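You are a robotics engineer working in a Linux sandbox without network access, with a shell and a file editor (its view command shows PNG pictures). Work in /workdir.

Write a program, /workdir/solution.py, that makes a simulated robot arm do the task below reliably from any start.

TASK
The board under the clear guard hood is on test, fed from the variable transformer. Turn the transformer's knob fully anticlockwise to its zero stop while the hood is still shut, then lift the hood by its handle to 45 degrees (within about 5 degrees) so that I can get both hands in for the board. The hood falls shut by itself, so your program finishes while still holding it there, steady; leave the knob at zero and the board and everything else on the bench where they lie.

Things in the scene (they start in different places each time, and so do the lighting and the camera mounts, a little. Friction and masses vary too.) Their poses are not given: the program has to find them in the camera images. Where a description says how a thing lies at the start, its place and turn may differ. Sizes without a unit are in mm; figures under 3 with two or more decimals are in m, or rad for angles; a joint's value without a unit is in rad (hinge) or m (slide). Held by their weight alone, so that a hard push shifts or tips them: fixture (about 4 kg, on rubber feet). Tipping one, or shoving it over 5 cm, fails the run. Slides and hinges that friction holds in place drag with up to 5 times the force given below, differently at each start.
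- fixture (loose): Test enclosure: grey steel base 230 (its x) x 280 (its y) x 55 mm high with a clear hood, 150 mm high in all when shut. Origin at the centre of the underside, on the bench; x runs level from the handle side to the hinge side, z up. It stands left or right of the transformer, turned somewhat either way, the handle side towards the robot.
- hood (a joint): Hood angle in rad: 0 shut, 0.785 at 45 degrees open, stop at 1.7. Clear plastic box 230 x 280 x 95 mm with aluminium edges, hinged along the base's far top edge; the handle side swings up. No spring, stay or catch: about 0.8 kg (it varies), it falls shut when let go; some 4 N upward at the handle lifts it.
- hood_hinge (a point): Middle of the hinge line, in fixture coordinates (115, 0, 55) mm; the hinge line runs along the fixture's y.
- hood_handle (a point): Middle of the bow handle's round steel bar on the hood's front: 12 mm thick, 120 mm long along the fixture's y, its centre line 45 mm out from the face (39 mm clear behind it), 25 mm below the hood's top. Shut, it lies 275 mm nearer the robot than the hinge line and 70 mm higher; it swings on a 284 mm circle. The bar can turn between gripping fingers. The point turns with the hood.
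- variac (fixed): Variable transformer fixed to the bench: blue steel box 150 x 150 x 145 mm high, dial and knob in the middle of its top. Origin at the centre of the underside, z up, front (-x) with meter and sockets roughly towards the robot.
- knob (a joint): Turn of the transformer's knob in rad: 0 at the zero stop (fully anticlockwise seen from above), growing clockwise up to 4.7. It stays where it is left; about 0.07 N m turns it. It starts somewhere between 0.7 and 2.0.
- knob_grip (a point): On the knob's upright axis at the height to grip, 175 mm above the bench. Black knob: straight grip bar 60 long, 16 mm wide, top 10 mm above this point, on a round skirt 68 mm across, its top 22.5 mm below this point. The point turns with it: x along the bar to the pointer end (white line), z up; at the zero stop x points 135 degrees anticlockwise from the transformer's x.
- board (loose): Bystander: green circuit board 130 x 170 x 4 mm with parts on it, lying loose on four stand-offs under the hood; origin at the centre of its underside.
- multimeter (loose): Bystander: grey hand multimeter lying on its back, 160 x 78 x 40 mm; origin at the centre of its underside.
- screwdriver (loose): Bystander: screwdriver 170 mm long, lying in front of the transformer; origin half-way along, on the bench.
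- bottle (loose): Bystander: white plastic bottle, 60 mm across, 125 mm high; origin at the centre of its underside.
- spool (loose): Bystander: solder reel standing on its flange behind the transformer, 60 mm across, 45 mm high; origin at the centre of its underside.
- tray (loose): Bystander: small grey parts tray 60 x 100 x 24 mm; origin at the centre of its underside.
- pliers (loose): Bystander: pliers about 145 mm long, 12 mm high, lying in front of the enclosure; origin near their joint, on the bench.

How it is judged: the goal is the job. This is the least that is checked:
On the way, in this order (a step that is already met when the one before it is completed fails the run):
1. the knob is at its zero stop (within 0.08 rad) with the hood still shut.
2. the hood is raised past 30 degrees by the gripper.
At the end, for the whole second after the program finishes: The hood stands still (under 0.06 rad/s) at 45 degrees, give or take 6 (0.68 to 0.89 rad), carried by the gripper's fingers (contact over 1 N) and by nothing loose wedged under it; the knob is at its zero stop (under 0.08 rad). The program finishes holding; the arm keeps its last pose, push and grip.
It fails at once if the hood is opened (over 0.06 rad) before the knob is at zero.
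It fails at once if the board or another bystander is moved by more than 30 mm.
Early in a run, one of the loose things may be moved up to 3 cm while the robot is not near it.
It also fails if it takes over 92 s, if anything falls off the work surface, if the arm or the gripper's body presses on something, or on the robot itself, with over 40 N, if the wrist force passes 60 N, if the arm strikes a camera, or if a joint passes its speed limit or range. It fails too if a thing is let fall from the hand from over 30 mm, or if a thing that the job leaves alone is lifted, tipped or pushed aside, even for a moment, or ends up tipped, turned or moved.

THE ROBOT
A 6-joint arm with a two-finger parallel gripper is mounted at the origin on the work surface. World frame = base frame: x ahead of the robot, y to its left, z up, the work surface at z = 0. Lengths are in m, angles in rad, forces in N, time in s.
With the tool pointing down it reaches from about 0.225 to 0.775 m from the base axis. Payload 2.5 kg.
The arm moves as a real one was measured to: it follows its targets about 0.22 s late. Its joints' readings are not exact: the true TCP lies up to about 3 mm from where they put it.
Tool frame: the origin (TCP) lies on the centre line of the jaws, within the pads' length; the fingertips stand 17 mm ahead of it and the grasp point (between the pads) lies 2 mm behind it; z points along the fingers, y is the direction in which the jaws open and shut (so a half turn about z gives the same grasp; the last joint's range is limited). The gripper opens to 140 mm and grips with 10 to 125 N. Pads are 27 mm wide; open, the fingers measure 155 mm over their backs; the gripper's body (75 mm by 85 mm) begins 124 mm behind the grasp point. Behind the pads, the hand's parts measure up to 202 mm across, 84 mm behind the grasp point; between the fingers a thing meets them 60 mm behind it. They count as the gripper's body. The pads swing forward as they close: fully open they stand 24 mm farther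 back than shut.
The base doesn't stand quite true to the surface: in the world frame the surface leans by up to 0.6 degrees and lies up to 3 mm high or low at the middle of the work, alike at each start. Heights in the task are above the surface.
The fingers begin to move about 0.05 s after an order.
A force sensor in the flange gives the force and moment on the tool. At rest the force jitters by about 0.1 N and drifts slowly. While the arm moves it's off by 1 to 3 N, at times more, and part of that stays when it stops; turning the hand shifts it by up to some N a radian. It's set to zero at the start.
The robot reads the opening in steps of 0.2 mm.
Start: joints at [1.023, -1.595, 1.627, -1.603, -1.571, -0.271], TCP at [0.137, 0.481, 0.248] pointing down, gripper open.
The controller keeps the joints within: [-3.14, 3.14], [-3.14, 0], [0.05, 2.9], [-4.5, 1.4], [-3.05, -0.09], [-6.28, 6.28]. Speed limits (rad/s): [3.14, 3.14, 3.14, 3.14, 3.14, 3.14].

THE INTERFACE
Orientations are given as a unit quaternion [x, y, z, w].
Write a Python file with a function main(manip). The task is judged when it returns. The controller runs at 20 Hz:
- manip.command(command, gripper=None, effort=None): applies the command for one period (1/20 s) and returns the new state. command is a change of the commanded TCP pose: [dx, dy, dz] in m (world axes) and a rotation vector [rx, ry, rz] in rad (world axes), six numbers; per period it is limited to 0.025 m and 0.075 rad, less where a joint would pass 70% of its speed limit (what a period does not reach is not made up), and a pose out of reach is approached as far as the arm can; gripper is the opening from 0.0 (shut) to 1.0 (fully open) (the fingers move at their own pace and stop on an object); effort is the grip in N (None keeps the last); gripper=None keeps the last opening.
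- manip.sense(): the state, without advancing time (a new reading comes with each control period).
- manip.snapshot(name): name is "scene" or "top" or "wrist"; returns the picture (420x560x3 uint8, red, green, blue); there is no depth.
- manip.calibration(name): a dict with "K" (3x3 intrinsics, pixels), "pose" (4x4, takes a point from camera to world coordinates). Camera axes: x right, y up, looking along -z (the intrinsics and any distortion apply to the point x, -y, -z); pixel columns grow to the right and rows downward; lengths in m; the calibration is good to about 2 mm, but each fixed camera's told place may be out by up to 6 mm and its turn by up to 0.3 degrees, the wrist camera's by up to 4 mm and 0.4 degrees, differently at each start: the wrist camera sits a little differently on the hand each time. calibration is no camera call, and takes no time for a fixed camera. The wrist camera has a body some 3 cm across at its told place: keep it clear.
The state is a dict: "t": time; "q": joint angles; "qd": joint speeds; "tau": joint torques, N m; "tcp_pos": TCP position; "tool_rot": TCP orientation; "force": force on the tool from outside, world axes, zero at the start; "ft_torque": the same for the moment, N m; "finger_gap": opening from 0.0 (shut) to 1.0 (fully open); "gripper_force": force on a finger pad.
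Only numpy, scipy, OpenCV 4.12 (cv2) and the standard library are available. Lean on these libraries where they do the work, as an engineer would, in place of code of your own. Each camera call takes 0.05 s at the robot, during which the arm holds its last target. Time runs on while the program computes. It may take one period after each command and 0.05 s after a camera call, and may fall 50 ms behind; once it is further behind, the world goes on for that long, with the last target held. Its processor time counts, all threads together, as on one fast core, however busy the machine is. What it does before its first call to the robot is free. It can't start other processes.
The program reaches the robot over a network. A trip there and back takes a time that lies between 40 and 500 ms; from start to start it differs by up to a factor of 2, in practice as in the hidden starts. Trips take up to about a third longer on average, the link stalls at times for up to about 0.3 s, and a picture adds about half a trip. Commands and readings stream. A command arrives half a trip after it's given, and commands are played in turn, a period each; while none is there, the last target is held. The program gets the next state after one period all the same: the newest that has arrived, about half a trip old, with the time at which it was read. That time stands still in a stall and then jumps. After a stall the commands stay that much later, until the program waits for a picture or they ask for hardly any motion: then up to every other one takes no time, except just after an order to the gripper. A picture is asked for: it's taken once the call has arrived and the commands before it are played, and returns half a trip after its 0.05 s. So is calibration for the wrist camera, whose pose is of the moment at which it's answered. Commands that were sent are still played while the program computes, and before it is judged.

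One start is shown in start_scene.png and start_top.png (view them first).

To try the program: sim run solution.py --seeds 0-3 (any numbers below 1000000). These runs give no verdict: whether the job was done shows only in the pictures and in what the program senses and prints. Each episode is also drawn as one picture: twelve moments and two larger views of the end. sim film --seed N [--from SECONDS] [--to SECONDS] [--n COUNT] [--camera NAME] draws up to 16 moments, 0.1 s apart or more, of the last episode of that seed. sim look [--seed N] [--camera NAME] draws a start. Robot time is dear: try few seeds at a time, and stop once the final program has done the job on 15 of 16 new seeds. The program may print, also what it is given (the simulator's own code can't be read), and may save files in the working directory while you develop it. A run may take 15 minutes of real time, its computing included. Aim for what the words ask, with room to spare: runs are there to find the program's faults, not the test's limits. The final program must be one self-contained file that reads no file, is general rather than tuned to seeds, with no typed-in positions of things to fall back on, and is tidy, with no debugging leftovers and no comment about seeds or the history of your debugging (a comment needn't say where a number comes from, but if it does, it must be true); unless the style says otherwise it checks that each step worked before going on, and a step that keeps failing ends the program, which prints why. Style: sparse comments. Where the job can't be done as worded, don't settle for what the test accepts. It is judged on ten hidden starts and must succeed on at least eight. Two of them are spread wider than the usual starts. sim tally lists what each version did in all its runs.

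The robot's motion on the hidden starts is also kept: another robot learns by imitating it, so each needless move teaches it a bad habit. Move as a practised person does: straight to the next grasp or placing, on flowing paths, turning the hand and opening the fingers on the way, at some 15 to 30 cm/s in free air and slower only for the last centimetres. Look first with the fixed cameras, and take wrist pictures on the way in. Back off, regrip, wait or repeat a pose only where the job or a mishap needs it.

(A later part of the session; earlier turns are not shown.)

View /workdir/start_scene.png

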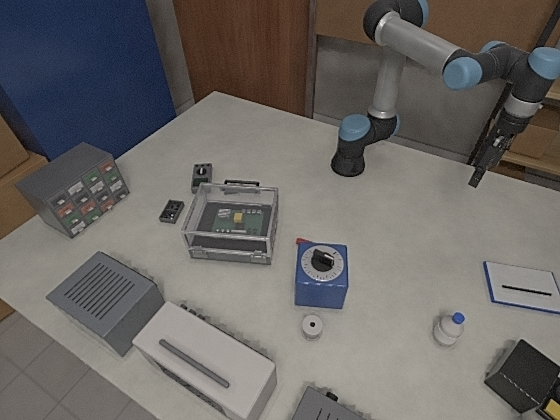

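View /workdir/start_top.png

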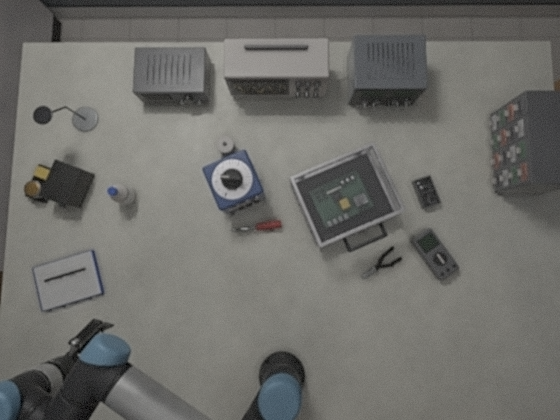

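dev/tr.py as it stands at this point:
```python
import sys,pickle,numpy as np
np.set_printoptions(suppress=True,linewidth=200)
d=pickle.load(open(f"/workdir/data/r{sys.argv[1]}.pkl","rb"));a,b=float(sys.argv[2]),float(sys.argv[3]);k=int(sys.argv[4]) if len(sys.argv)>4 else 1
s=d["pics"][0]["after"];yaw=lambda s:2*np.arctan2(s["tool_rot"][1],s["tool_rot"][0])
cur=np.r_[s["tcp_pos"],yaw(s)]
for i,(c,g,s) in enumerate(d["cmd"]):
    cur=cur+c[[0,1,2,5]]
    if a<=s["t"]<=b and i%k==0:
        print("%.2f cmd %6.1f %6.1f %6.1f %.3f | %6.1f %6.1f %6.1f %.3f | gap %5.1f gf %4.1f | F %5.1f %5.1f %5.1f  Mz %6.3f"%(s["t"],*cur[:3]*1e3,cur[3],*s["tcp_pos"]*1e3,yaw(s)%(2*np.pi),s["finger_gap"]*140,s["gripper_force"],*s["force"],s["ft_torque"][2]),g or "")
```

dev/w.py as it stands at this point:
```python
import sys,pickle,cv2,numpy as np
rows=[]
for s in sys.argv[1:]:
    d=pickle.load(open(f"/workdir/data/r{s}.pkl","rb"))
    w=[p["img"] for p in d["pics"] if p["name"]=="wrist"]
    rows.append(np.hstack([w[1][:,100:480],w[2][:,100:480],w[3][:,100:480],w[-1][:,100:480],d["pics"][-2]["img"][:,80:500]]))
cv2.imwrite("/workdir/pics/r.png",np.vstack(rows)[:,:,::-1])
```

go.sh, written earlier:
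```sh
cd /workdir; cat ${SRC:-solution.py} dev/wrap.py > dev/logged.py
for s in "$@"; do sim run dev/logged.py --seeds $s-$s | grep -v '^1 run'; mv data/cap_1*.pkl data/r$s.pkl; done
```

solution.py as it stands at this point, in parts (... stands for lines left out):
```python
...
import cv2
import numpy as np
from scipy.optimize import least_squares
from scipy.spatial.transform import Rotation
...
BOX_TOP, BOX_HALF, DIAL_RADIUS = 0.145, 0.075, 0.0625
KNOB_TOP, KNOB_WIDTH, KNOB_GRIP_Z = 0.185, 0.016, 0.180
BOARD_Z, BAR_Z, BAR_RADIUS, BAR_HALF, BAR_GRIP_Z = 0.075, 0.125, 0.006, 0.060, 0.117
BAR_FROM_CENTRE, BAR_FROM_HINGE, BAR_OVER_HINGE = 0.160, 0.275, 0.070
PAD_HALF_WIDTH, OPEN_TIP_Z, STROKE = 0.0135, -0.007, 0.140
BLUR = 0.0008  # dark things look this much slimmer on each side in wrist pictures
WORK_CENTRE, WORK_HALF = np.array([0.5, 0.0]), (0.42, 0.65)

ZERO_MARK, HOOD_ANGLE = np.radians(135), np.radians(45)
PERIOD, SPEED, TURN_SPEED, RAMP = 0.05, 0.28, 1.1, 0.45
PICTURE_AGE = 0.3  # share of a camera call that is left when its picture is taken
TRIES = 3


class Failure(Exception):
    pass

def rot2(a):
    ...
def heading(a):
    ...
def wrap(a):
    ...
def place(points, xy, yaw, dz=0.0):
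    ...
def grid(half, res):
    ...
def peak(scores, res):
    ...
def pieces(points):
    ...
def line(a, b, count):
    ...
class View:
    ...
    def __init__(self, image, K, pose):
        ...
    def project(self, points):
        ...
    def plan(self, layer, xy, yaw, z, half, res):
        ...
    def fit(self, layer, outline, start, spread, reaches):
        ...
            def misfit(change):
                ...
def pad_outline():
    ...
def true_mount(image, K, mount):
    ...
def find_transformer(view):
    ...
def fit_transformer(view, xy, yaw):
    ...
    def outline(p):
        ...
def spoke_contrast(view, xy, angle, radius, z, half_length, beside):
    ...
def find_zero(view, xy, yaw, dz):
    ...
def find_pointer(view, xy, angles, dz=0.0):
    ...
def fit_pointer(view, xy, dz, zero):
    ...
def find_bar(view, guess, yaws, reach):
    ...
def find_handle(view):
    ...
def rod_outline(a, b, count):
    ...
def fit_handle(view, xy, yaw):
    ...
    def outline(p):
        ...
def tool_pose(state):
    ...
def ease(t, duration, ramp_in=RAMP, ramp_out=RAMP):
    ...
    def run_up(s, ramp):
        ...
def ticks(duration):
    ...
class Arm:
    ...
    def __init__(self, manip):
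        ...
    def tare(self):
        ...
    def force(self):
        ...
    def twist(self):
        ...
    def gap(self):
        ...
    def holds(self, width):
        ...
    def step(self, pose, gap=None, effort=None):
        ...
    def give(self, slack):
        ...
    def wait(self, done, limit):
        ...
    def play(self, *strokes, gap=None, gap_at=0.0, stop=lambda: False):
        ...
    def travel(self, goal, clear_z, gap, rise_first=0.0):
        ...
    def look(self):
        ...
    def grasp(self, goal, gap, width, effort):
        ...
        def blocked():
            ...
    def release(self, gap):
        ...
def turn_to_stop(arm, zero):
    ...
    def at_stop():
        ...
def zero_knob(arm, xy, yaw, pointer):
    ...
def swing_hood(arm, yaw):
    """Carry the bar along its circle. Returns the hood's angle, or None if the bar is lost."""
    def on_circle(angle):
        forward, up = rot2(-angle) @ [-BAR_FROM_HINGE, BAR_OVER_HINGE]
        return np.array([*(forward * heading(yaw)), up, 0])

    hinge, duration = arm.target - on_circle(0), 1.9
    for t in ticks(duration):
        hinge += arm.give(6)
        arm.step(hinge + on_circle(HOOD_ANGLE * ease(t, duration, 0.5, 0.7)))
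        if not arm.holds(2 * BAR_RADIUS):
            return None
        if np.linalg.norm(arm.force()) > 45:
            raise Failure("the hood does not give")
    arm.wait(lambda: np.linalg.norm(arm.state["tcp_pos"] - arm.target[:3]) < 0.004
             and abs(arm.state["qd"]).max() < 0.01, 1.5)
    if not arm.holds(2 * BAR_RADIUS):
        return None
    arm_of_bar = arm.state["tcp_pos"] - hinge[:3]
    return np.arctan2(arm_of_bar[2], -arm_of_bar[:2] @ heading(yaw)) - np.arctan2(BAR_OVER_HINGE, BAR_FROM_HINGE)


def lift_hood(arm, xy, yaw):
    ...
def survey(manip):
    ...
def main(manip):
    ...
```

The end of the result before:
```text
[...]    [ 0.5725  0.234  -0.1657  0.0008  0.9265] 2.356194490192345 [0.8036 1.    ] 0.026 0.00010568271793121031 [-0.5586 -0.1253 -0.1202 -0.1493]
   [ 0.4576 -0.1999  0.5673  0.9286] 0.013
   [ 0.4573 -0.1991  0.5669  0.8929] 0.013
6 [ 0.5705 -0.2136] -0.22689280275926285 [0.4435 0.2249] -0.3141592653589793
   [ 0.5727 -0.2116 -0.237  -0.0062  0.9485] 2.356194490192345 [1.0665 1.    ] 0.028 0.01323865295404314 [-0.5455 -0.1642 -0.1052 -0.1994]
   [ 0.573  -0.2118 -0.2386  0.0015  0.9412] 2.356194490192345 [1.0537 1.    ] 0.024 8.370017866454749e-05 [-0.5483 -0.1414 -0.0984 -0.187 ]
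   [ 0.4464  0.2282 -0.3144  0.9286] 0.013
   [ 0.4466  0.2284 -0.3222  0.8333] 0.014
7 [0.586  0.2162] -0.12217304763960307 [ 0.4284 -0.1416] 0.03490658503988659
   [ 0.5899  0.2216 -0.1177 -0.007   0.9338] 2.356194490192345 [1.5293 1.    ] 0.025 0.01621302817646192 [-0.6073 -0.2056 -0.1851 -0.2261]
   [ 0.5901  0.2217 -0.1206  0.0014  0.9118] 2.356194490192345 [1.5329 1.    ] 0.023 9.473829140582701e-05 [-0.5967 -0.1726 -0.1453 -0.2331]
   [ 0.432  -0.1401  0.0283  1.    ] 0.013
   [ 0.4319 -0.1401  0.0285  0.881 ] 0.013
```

```bash
cd /workdir; sed -i 's/^PICTURE_AGE = 0.3 /PICTURE_AGE = 0.5 /' solution.py; bash dev/go.sh 0 2 5; python3 dev/tr.py 2 3.3 20 2; python3 dev/w.py 0 2 5
```

View /workdir/pics/r.png

```text
seed 0: ran (15.32 s, 0.06 s of it while the program computed)
  peaks (forces smoothed over 0.04 s; joint_speed as a share of its limit): {'wrist_N': 27.37, 'joint_speed': 0.49}
  printed:
    Knob turned 1.86 rad; it reads -0.005 rad.
    Holding the hood at 44.9 degrees.
seed 0 drawn, picture: /workdir/pics/film_18_0.png
seed 2: ran (15.68 s, 0.06 s of it while the program computed)
  peaks (forces smoothed over 0.04 s; joint_speed as a share of its limit): {'wrist_N': 28.32, 'joint_speed': 0.4}
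  printed:
    Knob turned 1.49 rad; it reads -0.017 rad.
    Holding the hood at 44.9 degrees.
seed 2 drawn, picture: /workdir/pics/film_19_2.png
seed 5: ran (13.89 s, 0.06 s of it while the program computed)
  peaks (forces smoothed over 0.04 s; joint_speed as a share of its limit): {'wrist_N': 29.25, 'joint_speed': 0.35}
  printed:
    Knob turned 1.11 rad; it reads -0.006 rad.
    Holding the hood at 44.9 degrees.
seed 5 drawn, picture: /workdir/pics/film_20_5.png
3.30 cmd  462.0 -209.2  275.0 0.445 |  430.3 -138.8  275.7 0.530 | gap 110.0 gf  0.0 | F  -1.3  -2.0   0.4  Mz -0.022 0.7857142857142857
3.40 cmd  474.0 -234.5  275.0 0.413 |  442.2 -164.2  275.8 0.499 | gap 110.0 gf  0.0 | F  -1.4  -0.9   0.1  Mz -0.015 0.7857142857142857
3.50 cmd  485.8 -259.6  275.0 0.383 |  454.1 -189.6  275.9 0.468 | gap 110.0 gf  0.0 | F  -1.5  -1.2   0.2  Mz -0.032 0.7857142857142857
3.60 cmd  495.9 -281.0  274.8 0.356 |  466.0 -215.0  275.9 0.437 | gap 110.0 gf  0.0 | F  -1.8  -1.3   0.4  Mz -0.027 0.7857142857142857
3.70 cmd  502.4 -294.7  272.3 0.339 |  477.6 -240.0  275.9 0.406 | gap 110.0 gf  0.0 | F  -1.6  -2.0   0.4  Mz -0.029 0.7857142857142857
3.80 cmd  505.0 -300.3  265.0 0.332 |  488.1 -262.6  275.5 0.378 | gap 110.0 gf  0.0 | F  -1.3  -1.1   1.3  Mz -0.037 0.7857142857142857
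3.90 cmd  505.3 -301.0  253.3 0.332 |  496.1 -280.2  273.3 0.357 | gap 110.0 gf  0.0 | F  -1.5  -1.8   1.0  Mz -0.031 0.7857142857142857
4.00 cmd  505.3 -301.0  240.0 0.332 |  501.0 -291.2  268.0 0.344 | gap 110.0 gf  0.0 | F  -0.8  -1.4   0.7  Mz -0.028 0.7857142857142857
4.10 cmd  505.3 -301.0  226.8 0.332 |  503.5 -296.8  259.4 0.337 | gap 110.0 gf  0.0 | F  -1.2  -2.2   0.5  Mz -0.026 0.7857142857142857
4.33 cmd  505.2 -301.1  223.7 0.337 |  505.1 -300.5  234.3 0.332 | gap 110.0 gf  0.0 | F  -0.6  -1.5  -0.6  Mz -0.025 0.3285714285714285
4.43 cmd  502.8 -302.6  210.8 0.415 |  505.2 -300.8  229.0 0.332 | gap 100.1 gf  0.0 | F  -1.6  -1.2   0.1  Mz -0.031 0.3285714285714285
4.53 cmd  501.7 -303.4  196.7 0.452 |  505.0 -301.2  224.5 0.345 | gap  75.2 gf  0.0 | F  -2.3  -1.3   1.5  Mz -0.034 0.3285714285714285
4.63 cmd  501.7 -303.4  185.8 0.452 |  504.0 -302.1  216.3 0.383 | gap  50.2 gf  0.0 | F  -1.5  -1.5   1.2  Mz -0.018 0.3285714285714285
4.73 cmd  501.7 -303.4  180.7 0.452 |  502.9 -302.9  205.3 0.417 | gap  46.0 gf  0.0 | F  -0.7  -1.5   1.1  Mz -0.024 0.3285714285714285
4.83 cmd  501.7 -303.4  180.0 0.452 |  502.3 -303.2  194.6 0.436 | gap  46.0 gf  0.0 | F  -0.9  -1.1   0.1  Mz -0.031 0.3285714285714285
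4.93 cmd  501.7 -303.4  180.0 0.452 |  501.9 -303.3  187.1 0.445 | gap  46.0 gf  0.0 | F  -1.8  -1.5  -0.4  Mz -0.033 
5.03 cmd  501.7 -303.4  180.0 0.452 |  501.8 -303.3  183.1 0.449 | gap  46.0 gf  0.0 | F  -1.8  -1.0  -0.8  Mz -0.030 
5.13 cmd  501.7 -303.4  180.0 0.452 |  501.7 -303.3  181.3 0.450 | gap  38.1 gf  0.0 | F  -1.5  -1.6  -0.1  Mz -0.021 
5.23 cmd  501.7 -303.4  180.0 0.452 |  501.8 -303.4  180.6 0.451 | gap  14.7 gf 28.7 | F  -1.7  -0.8  11.9  Mz  0.227 
5.33 cmd  501.7 -303.4  180.0 0.456 |  501.8 -303.4  180.6 0.452 | gap  14.7 gf 28.3 | F  -3.4  -0.2   6.8  Mz  0.188 
5.43 cmd  501.7 -303.4  180.0 0.484 |  501.8 -303.4  180.6 0.452 | gap  14.7 gf 28.4 | F  -3.7   0.3   7.9  Mz  0.159 
5.53 cmd  501.7 -303.4  180.0 0.548 |  501.8 -303.4  180.6 0.457 | gap  14.7 gf 28.4 | F  -4.1   0.5   8.2  Mz -0.174 
5.63 cmd  501.7 -303.4  180.0 0.645 |  501.8 -303.4  180.6 0.477 | gap  14.7 gf 28.4 | F  -3.8   0.5   8.4  Mz -0.344 
5.73 cmd  501.7 -303.4  180.0 0.754 |  501.8 -303.4  180.6 0.522 | gap  14.7 gf 28.5 | F  -3.1   0.1   8.5  Mz -0.343 
5.83 cmd  501.7 -303.4  180.0 0.864 |  501.8 -303.4  180.6 0.594 | gap  14.7 gf 28.5 | F  -3.3   1.0   8.6  Mz -0.350 
5.93 cmd  501.7 -303.4  180.0 0.974 |  501.8 -303.4  180.6 0.686 | gap  14.7 gf 28.5 | F  -3.8   0.2   7.9  Mz -0.336 
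6.03 cmd  501.7 -303.4  180.0 1.084 |  501.8 -303.4  180.6 0.788 | gap  14.7 gf 28.5 | F  -3.6   1.8   8.8  Mz -0.333 
6.13 cmd  501.7 -303.4  180.0 1.194 |  501.7 -303.4  180.6 0.895 | gap  14.7 gf 28.5 | F  -3.3   1.2   8.4  Mz -0.342 
6.23 cmd  501.7 -303.4  180.0 1.304 |  501.7 -303.4  180.6 1.003 | gap  14.7 gf 28.5 | F  -2.7   1.6   8.4  Mz -0.324 
6.33 cmd  501.7 -303.4  180.0 1.414 |  501.7 -303.4  180.6 1.113 | gap  14.7 gf 28.5 | F  -2.8   2.3   8.1  Mz -0.330 
6.43 cmd  501.7 -303.4  180.0 1.524 |  501.7 -303.4  180.6 1.222 | gap  14.7 gf 28.5 | F  -3.1   2.2   8.5  Mz -0.326 
6.53 cmd  501.7 -303.4  180.0 1.634 |  501.7 -303.4  180.6 1.332 | gap  14.7 gf 28.5 | F  -1.8   2.3   8.8  Mz -0.325 
6.63 cmd  501.7 -303.4  180.0 1.744 |  501.7 -303.4  180.6 1.442 | gap  14.7 gf 28.5 | F  -3.9   2.5   8.7  Mz -0.311 
6.73 cmd  501.7 -303.4  180.0 1.845 |  501.7 -303.4  180.6 1.552 | gap  14.7 gf 28.5 | F  -2.5   3.4   8.1  Mz -0.317 
6.83 cmd  501.7 -303.4  180.0 1.918 |  501.7 -303.4  180.6 1.661 | gap  14.7 gf 28.5 | F  -3.2   3.4   9.1  Mz -0.318 
6.93 cmd  501.7 -303.4  180.0 1.953 |  501.7 -303.4  180.6 1.763 | gap  14.7 gf 28.4 | F  -3.6   3.9   9.3  Mz -0.301 
7.03 cmd  501.7 -303.4  180.0 1.961 |  501.7 -303.4  180.6 1.847 | gap  14.7 gf 28.5 | F  -4.1   4.3   8.8  Mz -0.305 
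7.13 cmd  501.7 -303.4  180.0 1.961 |  501.7 -303.4  180.6 1.904 | gap  14.7 gf 28.5 | F  -3.6   4.3   8.9  Mz -0.284 
7.23 cmd  501.7 -303.4  180.0 1.961 |  501.7 -303.4  180.6 1.935 | gap  14.7 gf 28.5 | F  -4.6   3.9   9.0  Mz -0.346 
7.33 cmd  501.7 -303.4  180.0 1.961 |  501.6 -303.4  180.6 1.949 | gap  14.7 gf 29.5 | F  -4.5   4.7   8.7  Mz -0.754 
7.43 cmd  501.7 -303.4  180.0 1.961 |  501.6 -303.4  180.6 1.955 | gap  14.7 gf 30.8 | F  -4.1   4.7   9.2  Mz -0.857 
7.53 cmd  501.7 -303.4  180.0 1.961 |  501.7 -303.4  180.1 1.959 | gap  35.0 gf  0.0 | F   0.2   1.2   0.3  Mz  0.007 
7.78 cmd  501.7 -303.4  181.5 1.961 |  501.7 -303.4  180.0 1.961 | gap  50.1 gf  0.0 | F   0.1   1.4   0.0  Mz  0.027 
7.88 cmd  501.7 -303.4  190.3 1.961 |  501.7 -303.4  180.1 1.961 | gap  50.1 gf  0.0 | F  -0.3   1.1  -0.1  Mz  0.030 
7.97 cmd  501.7 -303.4  207.5 1.961 |  501.7 -303.3  181.5 1.961 | gap  50.1 gf  0.0 | F  -0.0   1.0  -0.4  Mz  0.017 0.6071428571428571
8.07 cmd  501.6 -302.3  226.9 1.958 |  501.6 -303.3  187.3 1.961 | gap  58.0 gf  0.0 | F  -0.4   1.7  -0.0  Mz  0.025 0.6071428571428571
8.18 cmd  501.1 -295.1  240.3 1.941 |  501.8 -303.3  199.2 1.961 | gap  82.6 gf  0.0 | F   0.1   0.9  -0.9  Mz  0.020 0.6071428571428571
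8.28 cmd  500.0 -278.8  244.8 1.901 |  501.9 -302.4  214.5 1.958 | gap  84.9 gf  0.0 | F   0.1   0.4  -0.0  Mz  0.020 0.6071428571428571
8.38 cmd  498.2 -254.4  245.0 1.842 |  501.6 -297.5  228.4 1.945 | gap  84.9 gf  0.0 | F  -0.0   0.2   0.2  Mz  0.015 0.6071428571428571
8.47 cmd  496.3 -226.6  245.0 1.774 |  500.8 -286.0  237.3 1.917 | gap  84.9 gf  0.0 | F   1.2  -1.0   1.2  Mz  0.015 0.6071428571428571
8.57 cmd  494.3 -198.6  245.0 1.707 |  499.7 -267.4  241.7 1.872 | gap  84.9 gf  0.0 | F   0.8  -0.6  -1.0  Mz  0.002 0.6071428571428571
8.68 cmd  492.3 -170.7  245.0 1.639 |  498.3 -243.8  243.8 1.816 | gap  84.9 gf  0.0 | F   0.6   1.0   0.2  Mz  0.024 0.6071428571428571
8.78 cmd  490.3 -142.8  245.0 1.571 |  496.6 -217.7  244.7 1.753 | gap  84.9 gf  0.0 | F   0.6  -0.3  -0.3  Mz  0.004 0.6071428571428571
8.88 cmd  488.3 -114.8  245.0 1.503 |  494.8 -190.5  245.1 1.687 | gap  84.9 gf  0.0 | F   0.8  -0.2  -0.6  Mz  0.003 0.6071428571428571
8.97 cmd  486.4  -86.9  245.0 1.435 |  493.0 -162.9  245.2 1.621 | gap  84.9 gf  0.0 | F   0.7  -0.3   0.2  Mz  0.011 0.6071428571428571
9.07 cmd  484.4  -59.0  245.0 1.367 |  491.0 -135.1  245.2 1.553 | gap  84.9 gf  0.0 | F  -0.2  -0.4   0.0  Mz  0.007 0.6071428571428571
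9.18 cmd  482.4  -31.1  245.0 1.299 |  489.1 -107.2  245.2 1.485 | gap  84.9 gf  0.0 | F   0.5   0.2  -0.9  Mz -0.008 0.6071428571428571
9.28 cmd  480.4   -3.1  245.0 1.232 |  487.1  -79.3  245.2 1.418 | gap  84.9 gf  0.0 | F   0.6  -0.8  -0.7  Mz -0.005 0.6071428571428571
9.38 cmd  478.4   24.8  245.0 1.164 |  485.2  -51.4  245.1 1.350 | gap  84.9 gf  0.0 | F   0.2  -0.5   0.5  Mz -0.007 0.6071428571428571
9.47 cmd  476.4   52.7  245.0 1.096 |  483.2  -23.5  245.1 1.282 | gap  84.9 gf  0.0 | F   0.9  -0.5  -0.2  Mz -0.008 0.6071428571428571
9.57 cmd  474.5   80.7  245.0 1.028 |  481.3    4.3  245.1 1.214 | gap  84.9 gf  0.0 | F   0.8  -1.6  -0.7  Mz -0.008 0.6071428571428571
9.68 cmd  472.5  107.6  245.0 0.963 |  479.3   32.2  245.0 1.146 | gap  84.9 gf  0.0 | F   0.1  -0.6   0.2  Mz -0.011 0.6071428571428571
9.78 cmd  471.0  128.8  244.4 0.911 |  477.3   60.0  245.0 1.079 | gap  84.9 gf  0.0 | F  -0.3  -1.8  -0.4  Mz -0.012 0.6071428571428571
9.88 cmd  470.2  140.8  240.4 0.882 |  475.3   86.8  245.0 1.014 | gap  84.9 gf  0.0 | F  -0.8  -0.4  -1.0  Mz -0.018 0.6071428571428571
9.97 cmd  469.9  144.5  231.5 0.873 |  473.5  109.9  244.4 0.958 | gap  84.9 gf  0.0 | F   0.2  -1.4   1.0  Mz -0.023 0.6071428571428571
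10.07 cmd  469.9  144.7  218.9 0.873 |  472.0  126.7  241.7 0.918 | gap  84.9 gf  0.0 | F  -0.5  -0.7   0.3  Mz -0.012 0.6071428571428571
10.18 cmd  469.9  144.7  205.6 0.873 |  471.0  136.5  235.4 0.894 | gap  84.9 gf  0.0 | F  -0.6  -0.4   0.8  Mz -0.015 0.6071428571428571
10.28 cmd  469.9  144.7  195.0 0.873 |  470.6  141.2  225.8 0.882 | gap  84.9 gf  0.0 | F  -0.4  -0.9   0.2  Mz -0.011 0.6071428571428571
10.51 cmd  469.6  144.6  193.7 0.873 |  470.0  144.2  202.2 0.874 | gap  84.9 gf  0.0 | F  -0.6  -0.9  -0.3  Mz -0.022 0.2714285714285714
10.61 cmd  466.1  143.9  180.9 0.876 |  469.9  144.5  198.0 0.873 | gap  75.0 gf  0.0 | F  -0.4  -1.4  -0.3  Mz -0.019 0.2714285714285714
10.71 cmd  464.4  143.5  166.7 0.878 |  469.6  144.5  194.3 0.873 | gap  50.2 gf  0.0 | F   0.7  -0.3   0.8  Mz -0.006 0.2714285714285714
10.81 cmd  464.4  143.5  152.6 0.878 |  467.9  144.2  186.3 0.875 | gap  38.0 gf  0.0 | F  -0.4  -1.0   0.7  Mz -0.021 0.2714285714285714
10.91 cmd  464.4  143.5  138.5 0.878 |  466.3  143.9  175.1 0.876 | gap  38.0 gf  0.0 | F  -0.5  -1.6   0.9  Mz -0.023 0.2714285714285714
11.01 cmd  464.4  143.5  126.0 0.878 |  465.4  143.7  162.2 0.877 | gap  38.0 gf  0.0 | F  -0.4  -1.5   0.9  Mz -0.016 0.2714285714285714
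11.11 cmd  464.4  143.5  118.8 0.878 |  465.0  143.6  148.7 0.878 | gap  38.0 gf  0.0 | F  -1.6  -0.6   1.0  Mz -0.029 0.2714285714285714
11.21 cmd  464.4  143.5  117.0 0.878 |  464.8  143.6  136.1 0.878 | gap  38.0 gf  0.0 | F  -0.4  -1.5   0.6  Mz -0.017 0.2714285714285714
11.31 cmd  464.4  143.5  117.0 0.878 |  464.5  143.5  126.8 0.878 | gap  38.0 gf  0.0 | F  -0.9  -1.5   0.1  Mz -0.021 
11.41 cmd  464.4  143.5  117.0 0.878 |  464.4  143.5  121.3 0.878 | gap  38.0 gf  0.0 | F  -0.6  -1.2   0.4  Mz -0.014 
11.51 cmd  464.4  143.5  117.0 0.878 |  464.4  143.5  118.9 0.878 | gap  38.0 gf  0.0 | F  -0.6  -1.3   0.1  Mz -0.016 
11.61 cmd  464.4  143.5  117.0 0.878 |  464.3  143.5  117.8 0.878 | gap  17.7 gf  0.0 | F  -0.8  -0.7  -0.1  Mz -0.025 
11.71 cmd  464.4  143.5  117.1 0.878 |  464.4  143.6  117.6 0.878 | gap  10.7 gf 22.7 | F  -4.4  -1.1   7.8  Mz  0.022 
11.81 cmd  464.7  143.2  118.8 0.878 |  464.4  143.6  117.5 0.878 | gap  10.7 gf 22.8 | F  -5.0  -1.2   9.3  Mz  0.017 
11.91 cmd  465.8  142.2  124.7 0.878 |  464.3  143.6  117.6 0.878 | gap  10.7 gf 22.5 | F  -3.7  -0.6   5.5  Mz  0.024 
12.01 cmd  468.3  140.2  135.4 0.878 |  464.4  143.4  118.4 0.878 | gap  10.7 gf 21.6 | F   0.5   0.0  -4.4  Mz  0.025 
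12.11 cmd  472.3  136.9  149.9 0.878 |  465.1  142.8  122.2 0.878 | gap  10.7 gf 21.6 | F  -0.6   1.0  -5.8  Mz  0.027 
12.21 cmd  477.4  132.6  165.6 0.878 |  466.8  141.4  129.8 0.878 | gap  10.7 gf 21.6 | F  -2.2   0.7  -5.4  Mz  0.019 
12.31 cmd  483.3  127.7  180.9 0.878 |  469.5  139.0  141.0 0.878 | gap  10.7 gf 21.7 | F  -7.0   2.4  -3.3  Mz  0.028 
12.41 cmd  489.8  122.3  195.8 0.878 |  473.4  135.8  154.5 0.879 | gap  10.7 gf 21.8 | F -12.9   3.8  -0.5  Mz  0.023 
12.51 cmd  496.9  116.4  210.1 0.878 |  478.2  131.7  169.0 0.879 | gap  10.7 gf 22.0 | F -17.7   4.3   2.7  Mz  0.037 
12.61 cmd  504.5  109.9  223.8 0.878 |  484.3  126.9  183.9 0.879 | gap  10.7 gf 21.9 | F -16.5   4.5   3.2  Mz  0.014 
12.71 cmd  512.8  102.9  237.0 0.878 |  490.9  121.5  198.6 0.879 | gap  10.7 gf 21.9 | F -17.2   5.6   6.1  Mz  0.013 
12.81 cmd  521.6   95.5  249.5 0.878 |  498.1  115.5  212.8 0.879 | gap  10.7 gf 21.9 | F -18.4   6.1   8.3  Mz -0.001 
12.91 cmd  530.9   87.6  261.2 0.878 |  505.9  109.0  226.6 0.879 | gap  10.7 gf 22.0 | F -19.3   6.0   9.1  Mz  0.002 
13.01 cmd  540.3   79.7  271.7 0.878 |  514.3  101.9  239.8 0.879 | gap  10.7 gf 22.1 | F -20.3   6.2  11.7  Mz  0.009 
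13.11 cmd  548.5   72.7  280.2 0.878 |  523.1   94.4  252.3 0.879 | gap  10.7 gf 22.3 | F -21.2   6.0  15.5  Mz  0.016 
13.21 cmd  554.8   67.3  286.3 0.878 |  532.2   86.8  263.8 0.879 | gap  10.7 gf 22.3 | F -21.3   5.0  17.2  Mz  0.024 
13.31 cmd  558.7   63.8  290.2 0.878 |  540.8   79.5  273.6 0.879 | gap  10.7 gf 22.3 | F -20.3   5.4  18.5  Mz  0.023 
13.41 cmd  560.5   62.2  292.3 0.878 |  548.1   73.2  281.3 0.879 | gap  10.7 gf 22.0 | F -17.7   3.6  16.9  Mz  0.013 
13.51 cmd  560.8   61.7  293.0 0.878 |  553.5   68.4  286.7 0.878 | gap  10.7 gf 21.7 | F -14.7   3.7  15.2  Mz  0.007 
13.61 cmd  560.7   61.8  293.2 0.878 |  557.0   65.3  290.2 0.878 | gap  10.7 gf 21.3 | F -11.5   2.6  11.7  Mz  0.020 
13.71 cmd  560.7   61.8  293.2 0.878 |  558.9   63.6  292.0 0.878 | gap  10.7 gf 21.0 | F  -8.7   2.4   8.2  Mz  0.013 
13.81 cmd  560.7   61.8  293.2 0.878 |  559.7   62.8  292.8 0.878 | gap  10.7 gf 20.8 | F  -6.9   2.6   6.4  Mz  0.010 
13.91 cmd  560.7   61.8  293.2 0.878 |  560.1   62.5  293.2 0.878 | gap  10.7 gf 20.7 | F  -6.0   2.4   5.2  Mz  0.000
```

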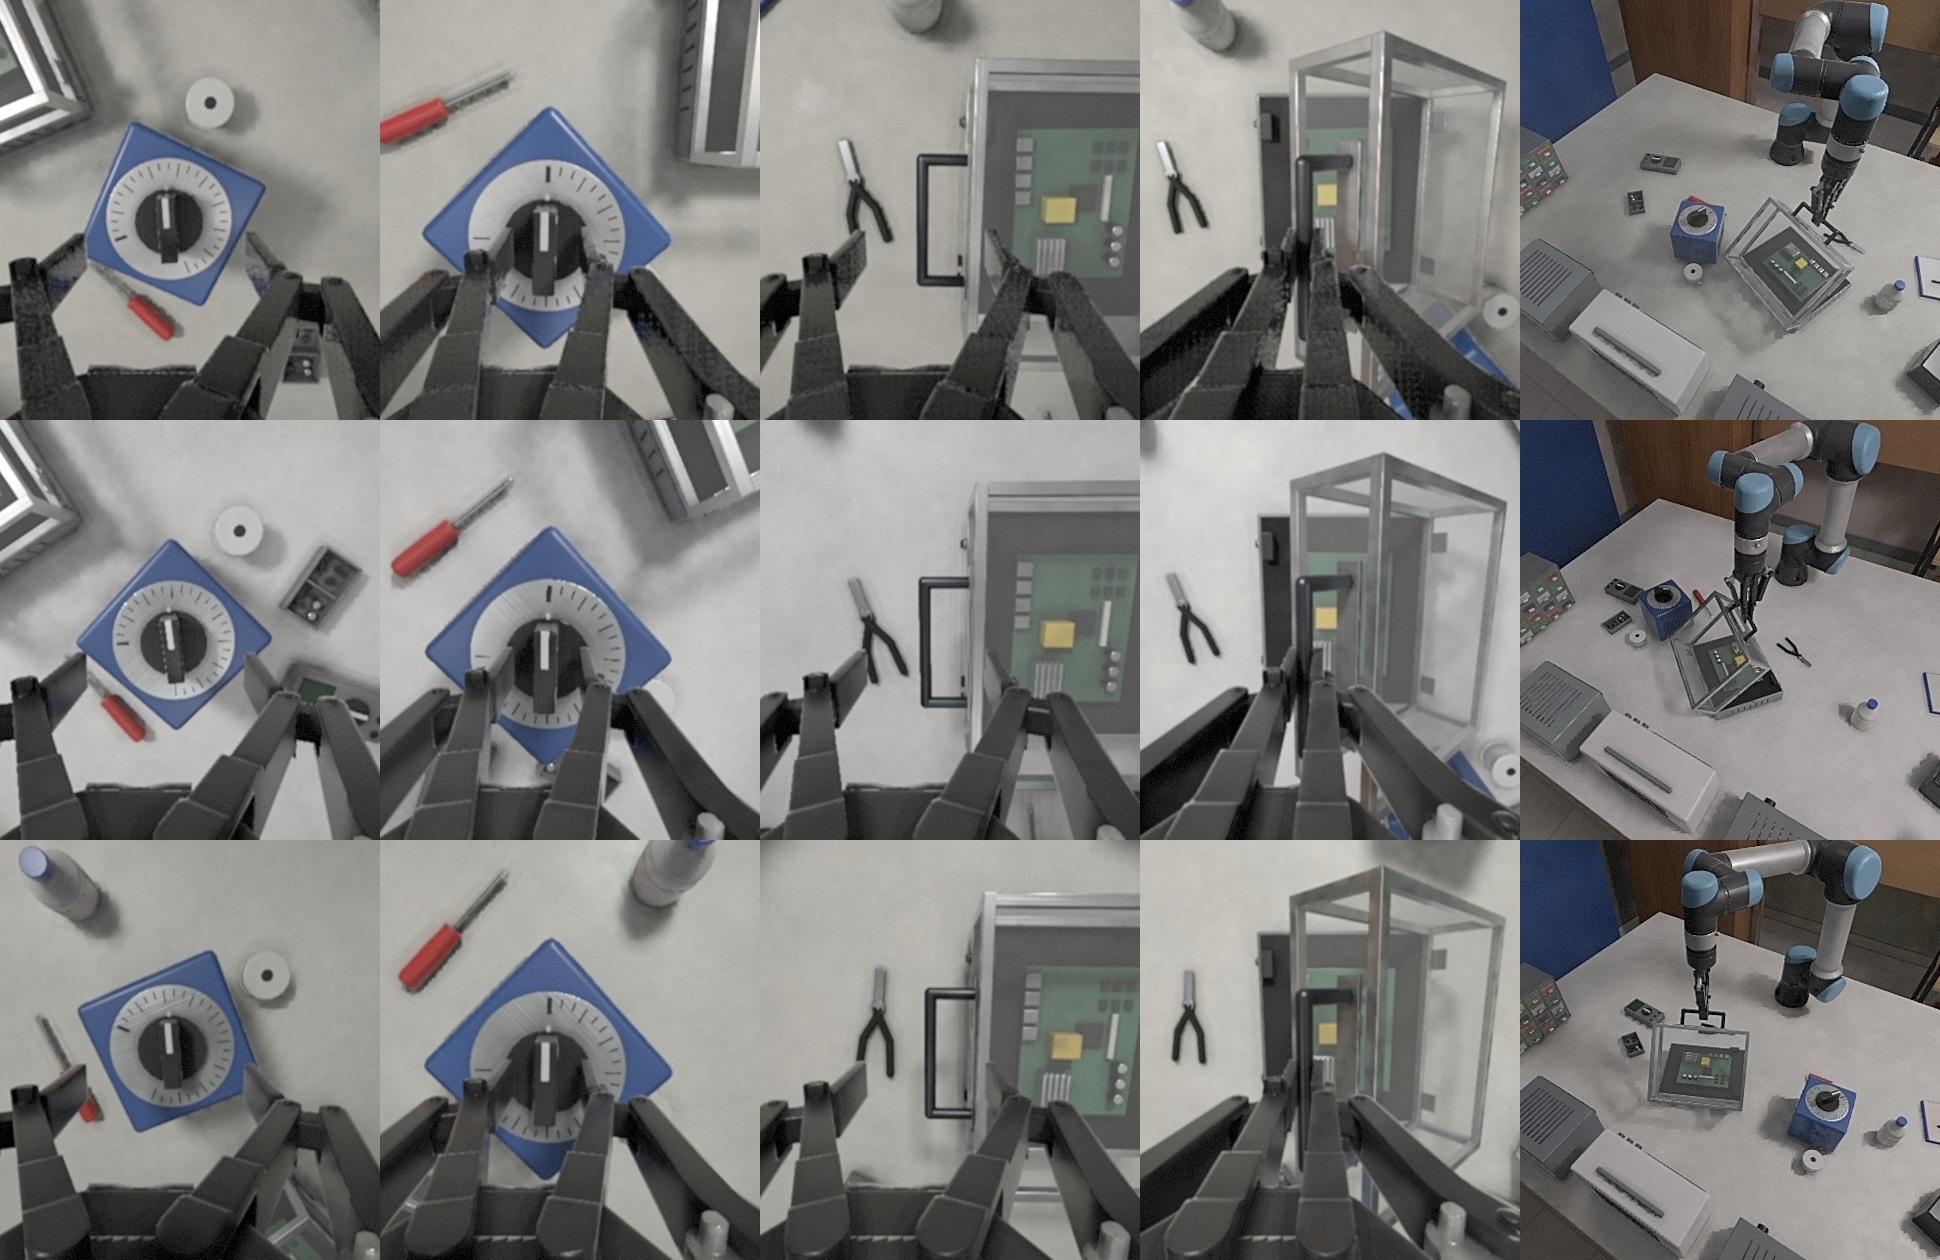

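```bash
cd /workdir; python3 - <<'E'
s=open("solution.py").read()
s=s.replace('''    def on_circle(angle):
        forward, up = rot2(-angle) @ [-BAR_FROM_HINGE, BAR_OVER_HINGE]
        return np.array([*(forward * heading(yaw)), up, 0])

    hinge, duration = arm.target - on_circle(0), 1.9
    for t in ticks(duration):
        hinge += arm.give(6)
        arm.step(hinge + on_circle(HOOD_ANGLE * ease(t, duration, 0.5, 0.7)))
''','''    # The lagging arm cuts inside the circle, and the bar rolls down the pads as it turns.
    def on_circle(angle, rate=0.0):
        forward, up = rot2(-angle) @ [-BAR_FROM_HINGE, BAR_OVER_HINGE] * (1 + (ARM_SMOOTHING * rate) ** 2 / 2)
        return np.array([*(forward * heading(yaw)), up + BAR_RADIUS * angle, 0])

    hinge, duration = arm.target - on_circle(0), 1.9
    angles = [HOOD_ANGLE * ease(t, duration, 0.5, 0.7) for t in ticks(duration)]
    for angle, rate in zip(angles, np.gradient(angles, PERIOD)):
        hinge += arm.give(6)
        arm.step(hinge + on_circle(angle, rate))
''')
s=s.replace("    arm_of_bar = arm.state[\"tcp_pos\"] - hinge[:3]\n    return np.arctan2(arm_of_bar[2], -arm_of_bar[:2] @ heading(yaw))","    bar = arm.state[\"tcp_pos\"] - hinge[:3] - [0, 0, BAR_RADIUS * HOOD_ANGLE]\n    return np.arctan2(bar[2], -bar[:2] @ heading(yaw))")
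s=s.replace("TRIES = 3","ARM_SMOOTHING = 0.16  # s over which the arm spreads a step\nTRIES = 3")
open("solution.py","w").write(s)
E
bash dev/go.sh 2 11; python3 dev/tr.py 2 11.5 20 2;python3 dev/tr.py 11 11.5 20 2
```

```text
seed 2: ran (15.68 s, 0.06 s of it while the program computed)
  peaks (forces smoothed over 0.04 s; joint_speed as a share of its limit): {'wrist_N': 14.86, 'joint_speed': 0.4}
  printed:
    Knob turned 1.49 rad; it reads -0.017 rad.
    Holding the hood at 44.9 degrees.
seed 2 drawn, picture: /workdir/pics/film_21_2.png
seed 11: ran (14.99 s, 0.06 s of it while the program computed)
  peaks (forces smoothed over 0.04 s; joint_speed as a share of its limit): {'wrist_N': 15.42, 'joint_speed': 0.35}
  printed:
    Knob turned 0.96 rad; it reads 0.006 rad.
    Holding the hood at 44.9 degrees.
seed 11 drawn, picture: /workdir/pics/film_22_11.png
11.51 cmd  464.4  143.5  117.0 0.878 |  464.4  143.5  118.9 0.878 | gap  38.0 gf  0.0 | F  -0.6  -1.3   0.1  Mz -0.016 
11.61 cmd  464.4  143.5  117.0 0.878 |  464.3  143.5  117.8 0.878 | gap  17.7 gf  0.0 | F  -0.8  -0.7  -0.1  Mz -0.025 
11.71 cmd  464.4  143.5  117.1 0.878 |  464.4  143.6  117.6 0.878 | gap  10.7 gf 22.7 | F  -4.4  -1.1   7.8  Mz  0.022 
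11.81 cmd  464.6  143.3  118.9 0.878 |  464.4  143.6  117.5 0.878 | gap  10.7 gf 22.8 | F  -5.0  -1.2   9.3  Mz  0.017 
11.91 cmd  465.6  142.4  124.9 0.878 |  464.3  143.6  117.6 0.878 | gap  10.7 gf 22.5 | F  -3.6  -0.6   5.3  Mz  0.024 
12.01 cmd  467.7  140.7  136.0 0.878 |  464.4  143.4  118.4 0.878 | gap  10.7 gf 21.6 | F   1.1  -0.3  -4.6  Mz  0.025 
12.11 cmd  471.4  137.6  151.0 0.878 |  465.1  142.8  122.4 0.878 | gap  10.7 gf 21.6 | F   1.4  -0.3  -6.5  Mz  0.031 
12.21 cmd  476.5  133.4  167.2 0.878 |  466.7  141.4  130.4 0.878 | gap  10.7 gf 21.5 | F   2.2  -2.4  -7.1  Mz  0.028 
12.31 cmd  482.4  128.5  182.9 0.878 |  469.5  139.0  142.0 0.878 | gap  10.7 gf 21.4 | F   0.1  -2.3  -6.6  Mz  0.037 
12.41 cmd  489.0  123.0  198.2 0.878 |  473.5  135.7  156.0 0.878 | gap  10.7 gf 21.3 | F  -3.3  -2.4  -5.3  Mz  0.031 
12.51 cmd  496.3  117.0  213.0 0.878 |  478.4  131.5  170.9 0.878 | gap  10.7 gf 21.3 | F  -5.6  -3.3  -3.7  Mz  0.044 
12.61 cmd  504.2  110.4  227.1 0.878 |  484.2  126.6  186.1 0.878 | gap  10.7 gf 21.3 | F  -9.1  -3.2  -2.2  Mz  0.052 
12.71 cmd  512.7  103.2  240.6 0.878 |  490.8  121.1  201.0 0.878 | gap  10.7 gf 21.3 | F -11.4  -2.3  -0.1  Mz  0.066 
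12.81 cmd  521.7   95.6  253.4 0.878 |  498.0  114.9  215.6 0.878 | gap  10.7 gf 21.3 | F -13.3  -2.3   1.7  Mz  0.063 
12.91 cmd  531.3   87.5  265.4 0.878 |  506.0  108.2  229.6 0.878 | gap  10.7 gf 21.2 | F -13.9  -3.2   1.8  Mz  0.074 
13.01 cmd  540.9   79.4  276.0 0.878 |  514.6  100.9  243.0 0.878 | gap  10.7 gf 21.1 | F -14.2  -3.1   2.1  Mz  0.082 
13.11 cmd  549.5   72.1  284.3 0.878 |  523.7   93.2  255.7 0.878 | gap  10.7 gf 21.1 | F -13.5  -3.8   4.1  Mz  0.085 
13.21 cmd  556.2   66.4  290.1 0.878 |  533.0   85.3  267.1 0.878 | gap  10.7 gf 21.1 | F -13.7  -4.2   5.0  Mz  0.089 
13.31 cmd  560.4   62.6  293.7 0.878 |  541.8   77.8  276.8 0.878 | gap  10.7 gf 21.0 | F -13.5  -2.8   6.3  Mz  0.086 
13.41 cmd  562.4   60.8  295.5 0.878 |  549.4   71.4  284.4 0.878 | gap  10.7 gf 21.0 | F -13.0  -3.4   6.5  Mz  0.075 
13.51 cmd  562.9   60.3  296.0 0.878 |  555.0   66.5  289.7 0.878 | gap  10.7 gf 20.9 | F -12.1  -2.0   7.3  Mz  0.071 
13.61 cmd  562.8   60.2  296.1 0.878 |  558.7   63.3  293.0 0.878 | gap  10.7 gf 20.8 | F -10.2  -2.5   5.9  Mz  0.087 
13.71 cmd  562.8   60.2  296.1 0.878 |  560.6   61.6  294.8 0.878 | gap  10.7 gf 20.6 | F  -9.1  -2.0   4.6  Mz  0.080 
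13.81 cmd  562.8   60.2  296.1 0.878 |  561.5   60.8  295.6 0.878 | gap  10.7 gf 20.5 | F  -8.0  -1.6   4.0  Mz  0.077 
13.91 cmd  562.8   60.2  296.1 0.878 |  561.9   60.5  295.9 0.878 | gap  10.7 gf 20.5 | F  -7.5  -1.6   3.2  Mz  0.067 
11.55 cmd  426.9  333.6  167.2 1.201 |  415.2  338.0  131.2 1.201 | gap  10.7 gf 21.5 | F   1.1   0.4  -6.6  Mz  0.037 
11.65 cmd  434.0  330.9  183.0 1.201 |  418.8  336.6  143.0 1.201 | gap  10.7 gf 21.4 | F  -0.1  -1.3  -5.7  Mz  0.022 
11.75 cmd  442.0  327.8  198.3 1.201 |  423.7  334.7  157.2 1.201 | gap  10.7 gf 21.4 | F  -2.2  -2.4  -4.1  Mz  0.048 
11.85 cmd  450.8  324.3  213.0 1.201 |  429.7  332.3  172.2 1.201 | gap  10.7 gf 21.3 | F  -7.1  -3.2  -3.1  Mz  0.051 
11.95 cmd  460.4  320.6  227.2 1.201 |  436.8  329.5  187.3 1.201 | gap  10.7 gf 21.3 | F  -8.4  -3.8  -1.4  Mz  0.055 
12.05 cmd  470.7  316.5  240.7 1.201 |  444.9  326.3  202.3 1.202 | gap  10.7 gf 21.3 | F -11.6  -4.3  -0.2  Mz  0.071 
12.15 cmd  481.6  312.2  253.5 1.201 |  453.8  322.7  216.8 1.202 | gap  10.7 gf 21.2 | F -12.0  -5.4   2.2  Mz  0.075 
12.25 cmd  493.3  307.6  265.5 1.201 |  463.6  318.8  230.8 1.202 | gap  10.7 gf 21.2 | F -12.6  -6.4   2.2  Mz  0.082 
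12.35 cmd  505.0  302.9  276.1 1.201 |  474.1  314.7  244.2 1.201 | gap  10.7 gf 21.1 | F -13.1  -7.0   4.1  Mz  0.077 
12.45 cmd  515.4  298.7  284.4 1.201 |  485.2  310.2  256.8 1.201 | gap  10.7 gf 21.1 | F -13.7  -6.7   5.0  Mz  0.090 
12.55 cmd  523.5  295.3  290.3 1.201 |  496.5  305.7  268.2 1.201 | gap  10.7 gf 21.0 | F -13.7  -7.5   6.5  Mz  0.098 
12.65 cmd  528.7  293.1  293.9 1.201 |  507.1  301.4  277.7 1.201 | gap  10.7 gf 21.1 | F -12.6  -6.6   7.0  Mz  0.090 
12.75 cmd  531.2  292.0  295.7 1.201 |  516.1  297.8  285.1 1.201 | gap  10.7 gf 21.0 | F -11.3  -6.0   7.5  Mz  0.085 
12.85 cmd  531.8  291.7  296.2 1.201 |  522.8  295.0  290.2 1.201 | gap  10.7 gf 20.8 | F -10.3  -4.6   6.5  Mz  0.075 
12.95 cmd  531.7  291.6  296.3 1.201 |  527.1  293.2  293.4 1.201 | gap  10.7 gf 20.7 | F  -9.0  -4.3   6.5  Mz  0.076 
13.05 cmd  531.7  291.6  296.3 1.201 |  529.3  292.3  295.1 1.201 | gap  10.7 gf 20.6 | F  -7.3  -3.2   4.9  Mz  0.074 
13.15 cmd  531.7  291.6  296.3 1.201 |  530.4  291.8  295.8 1.201 | gap  10.7 gf 20.5 | F  -7.0  -2.4   4.4  Mz  0.075 
13.25 cmd  531.7  291.6  296.3 1.201 |  530.8  291.6  296.1 1.201 | gap  10.7 gf 20.5 | F  -7.4  -2.3   3.9  Mz  0.074
```

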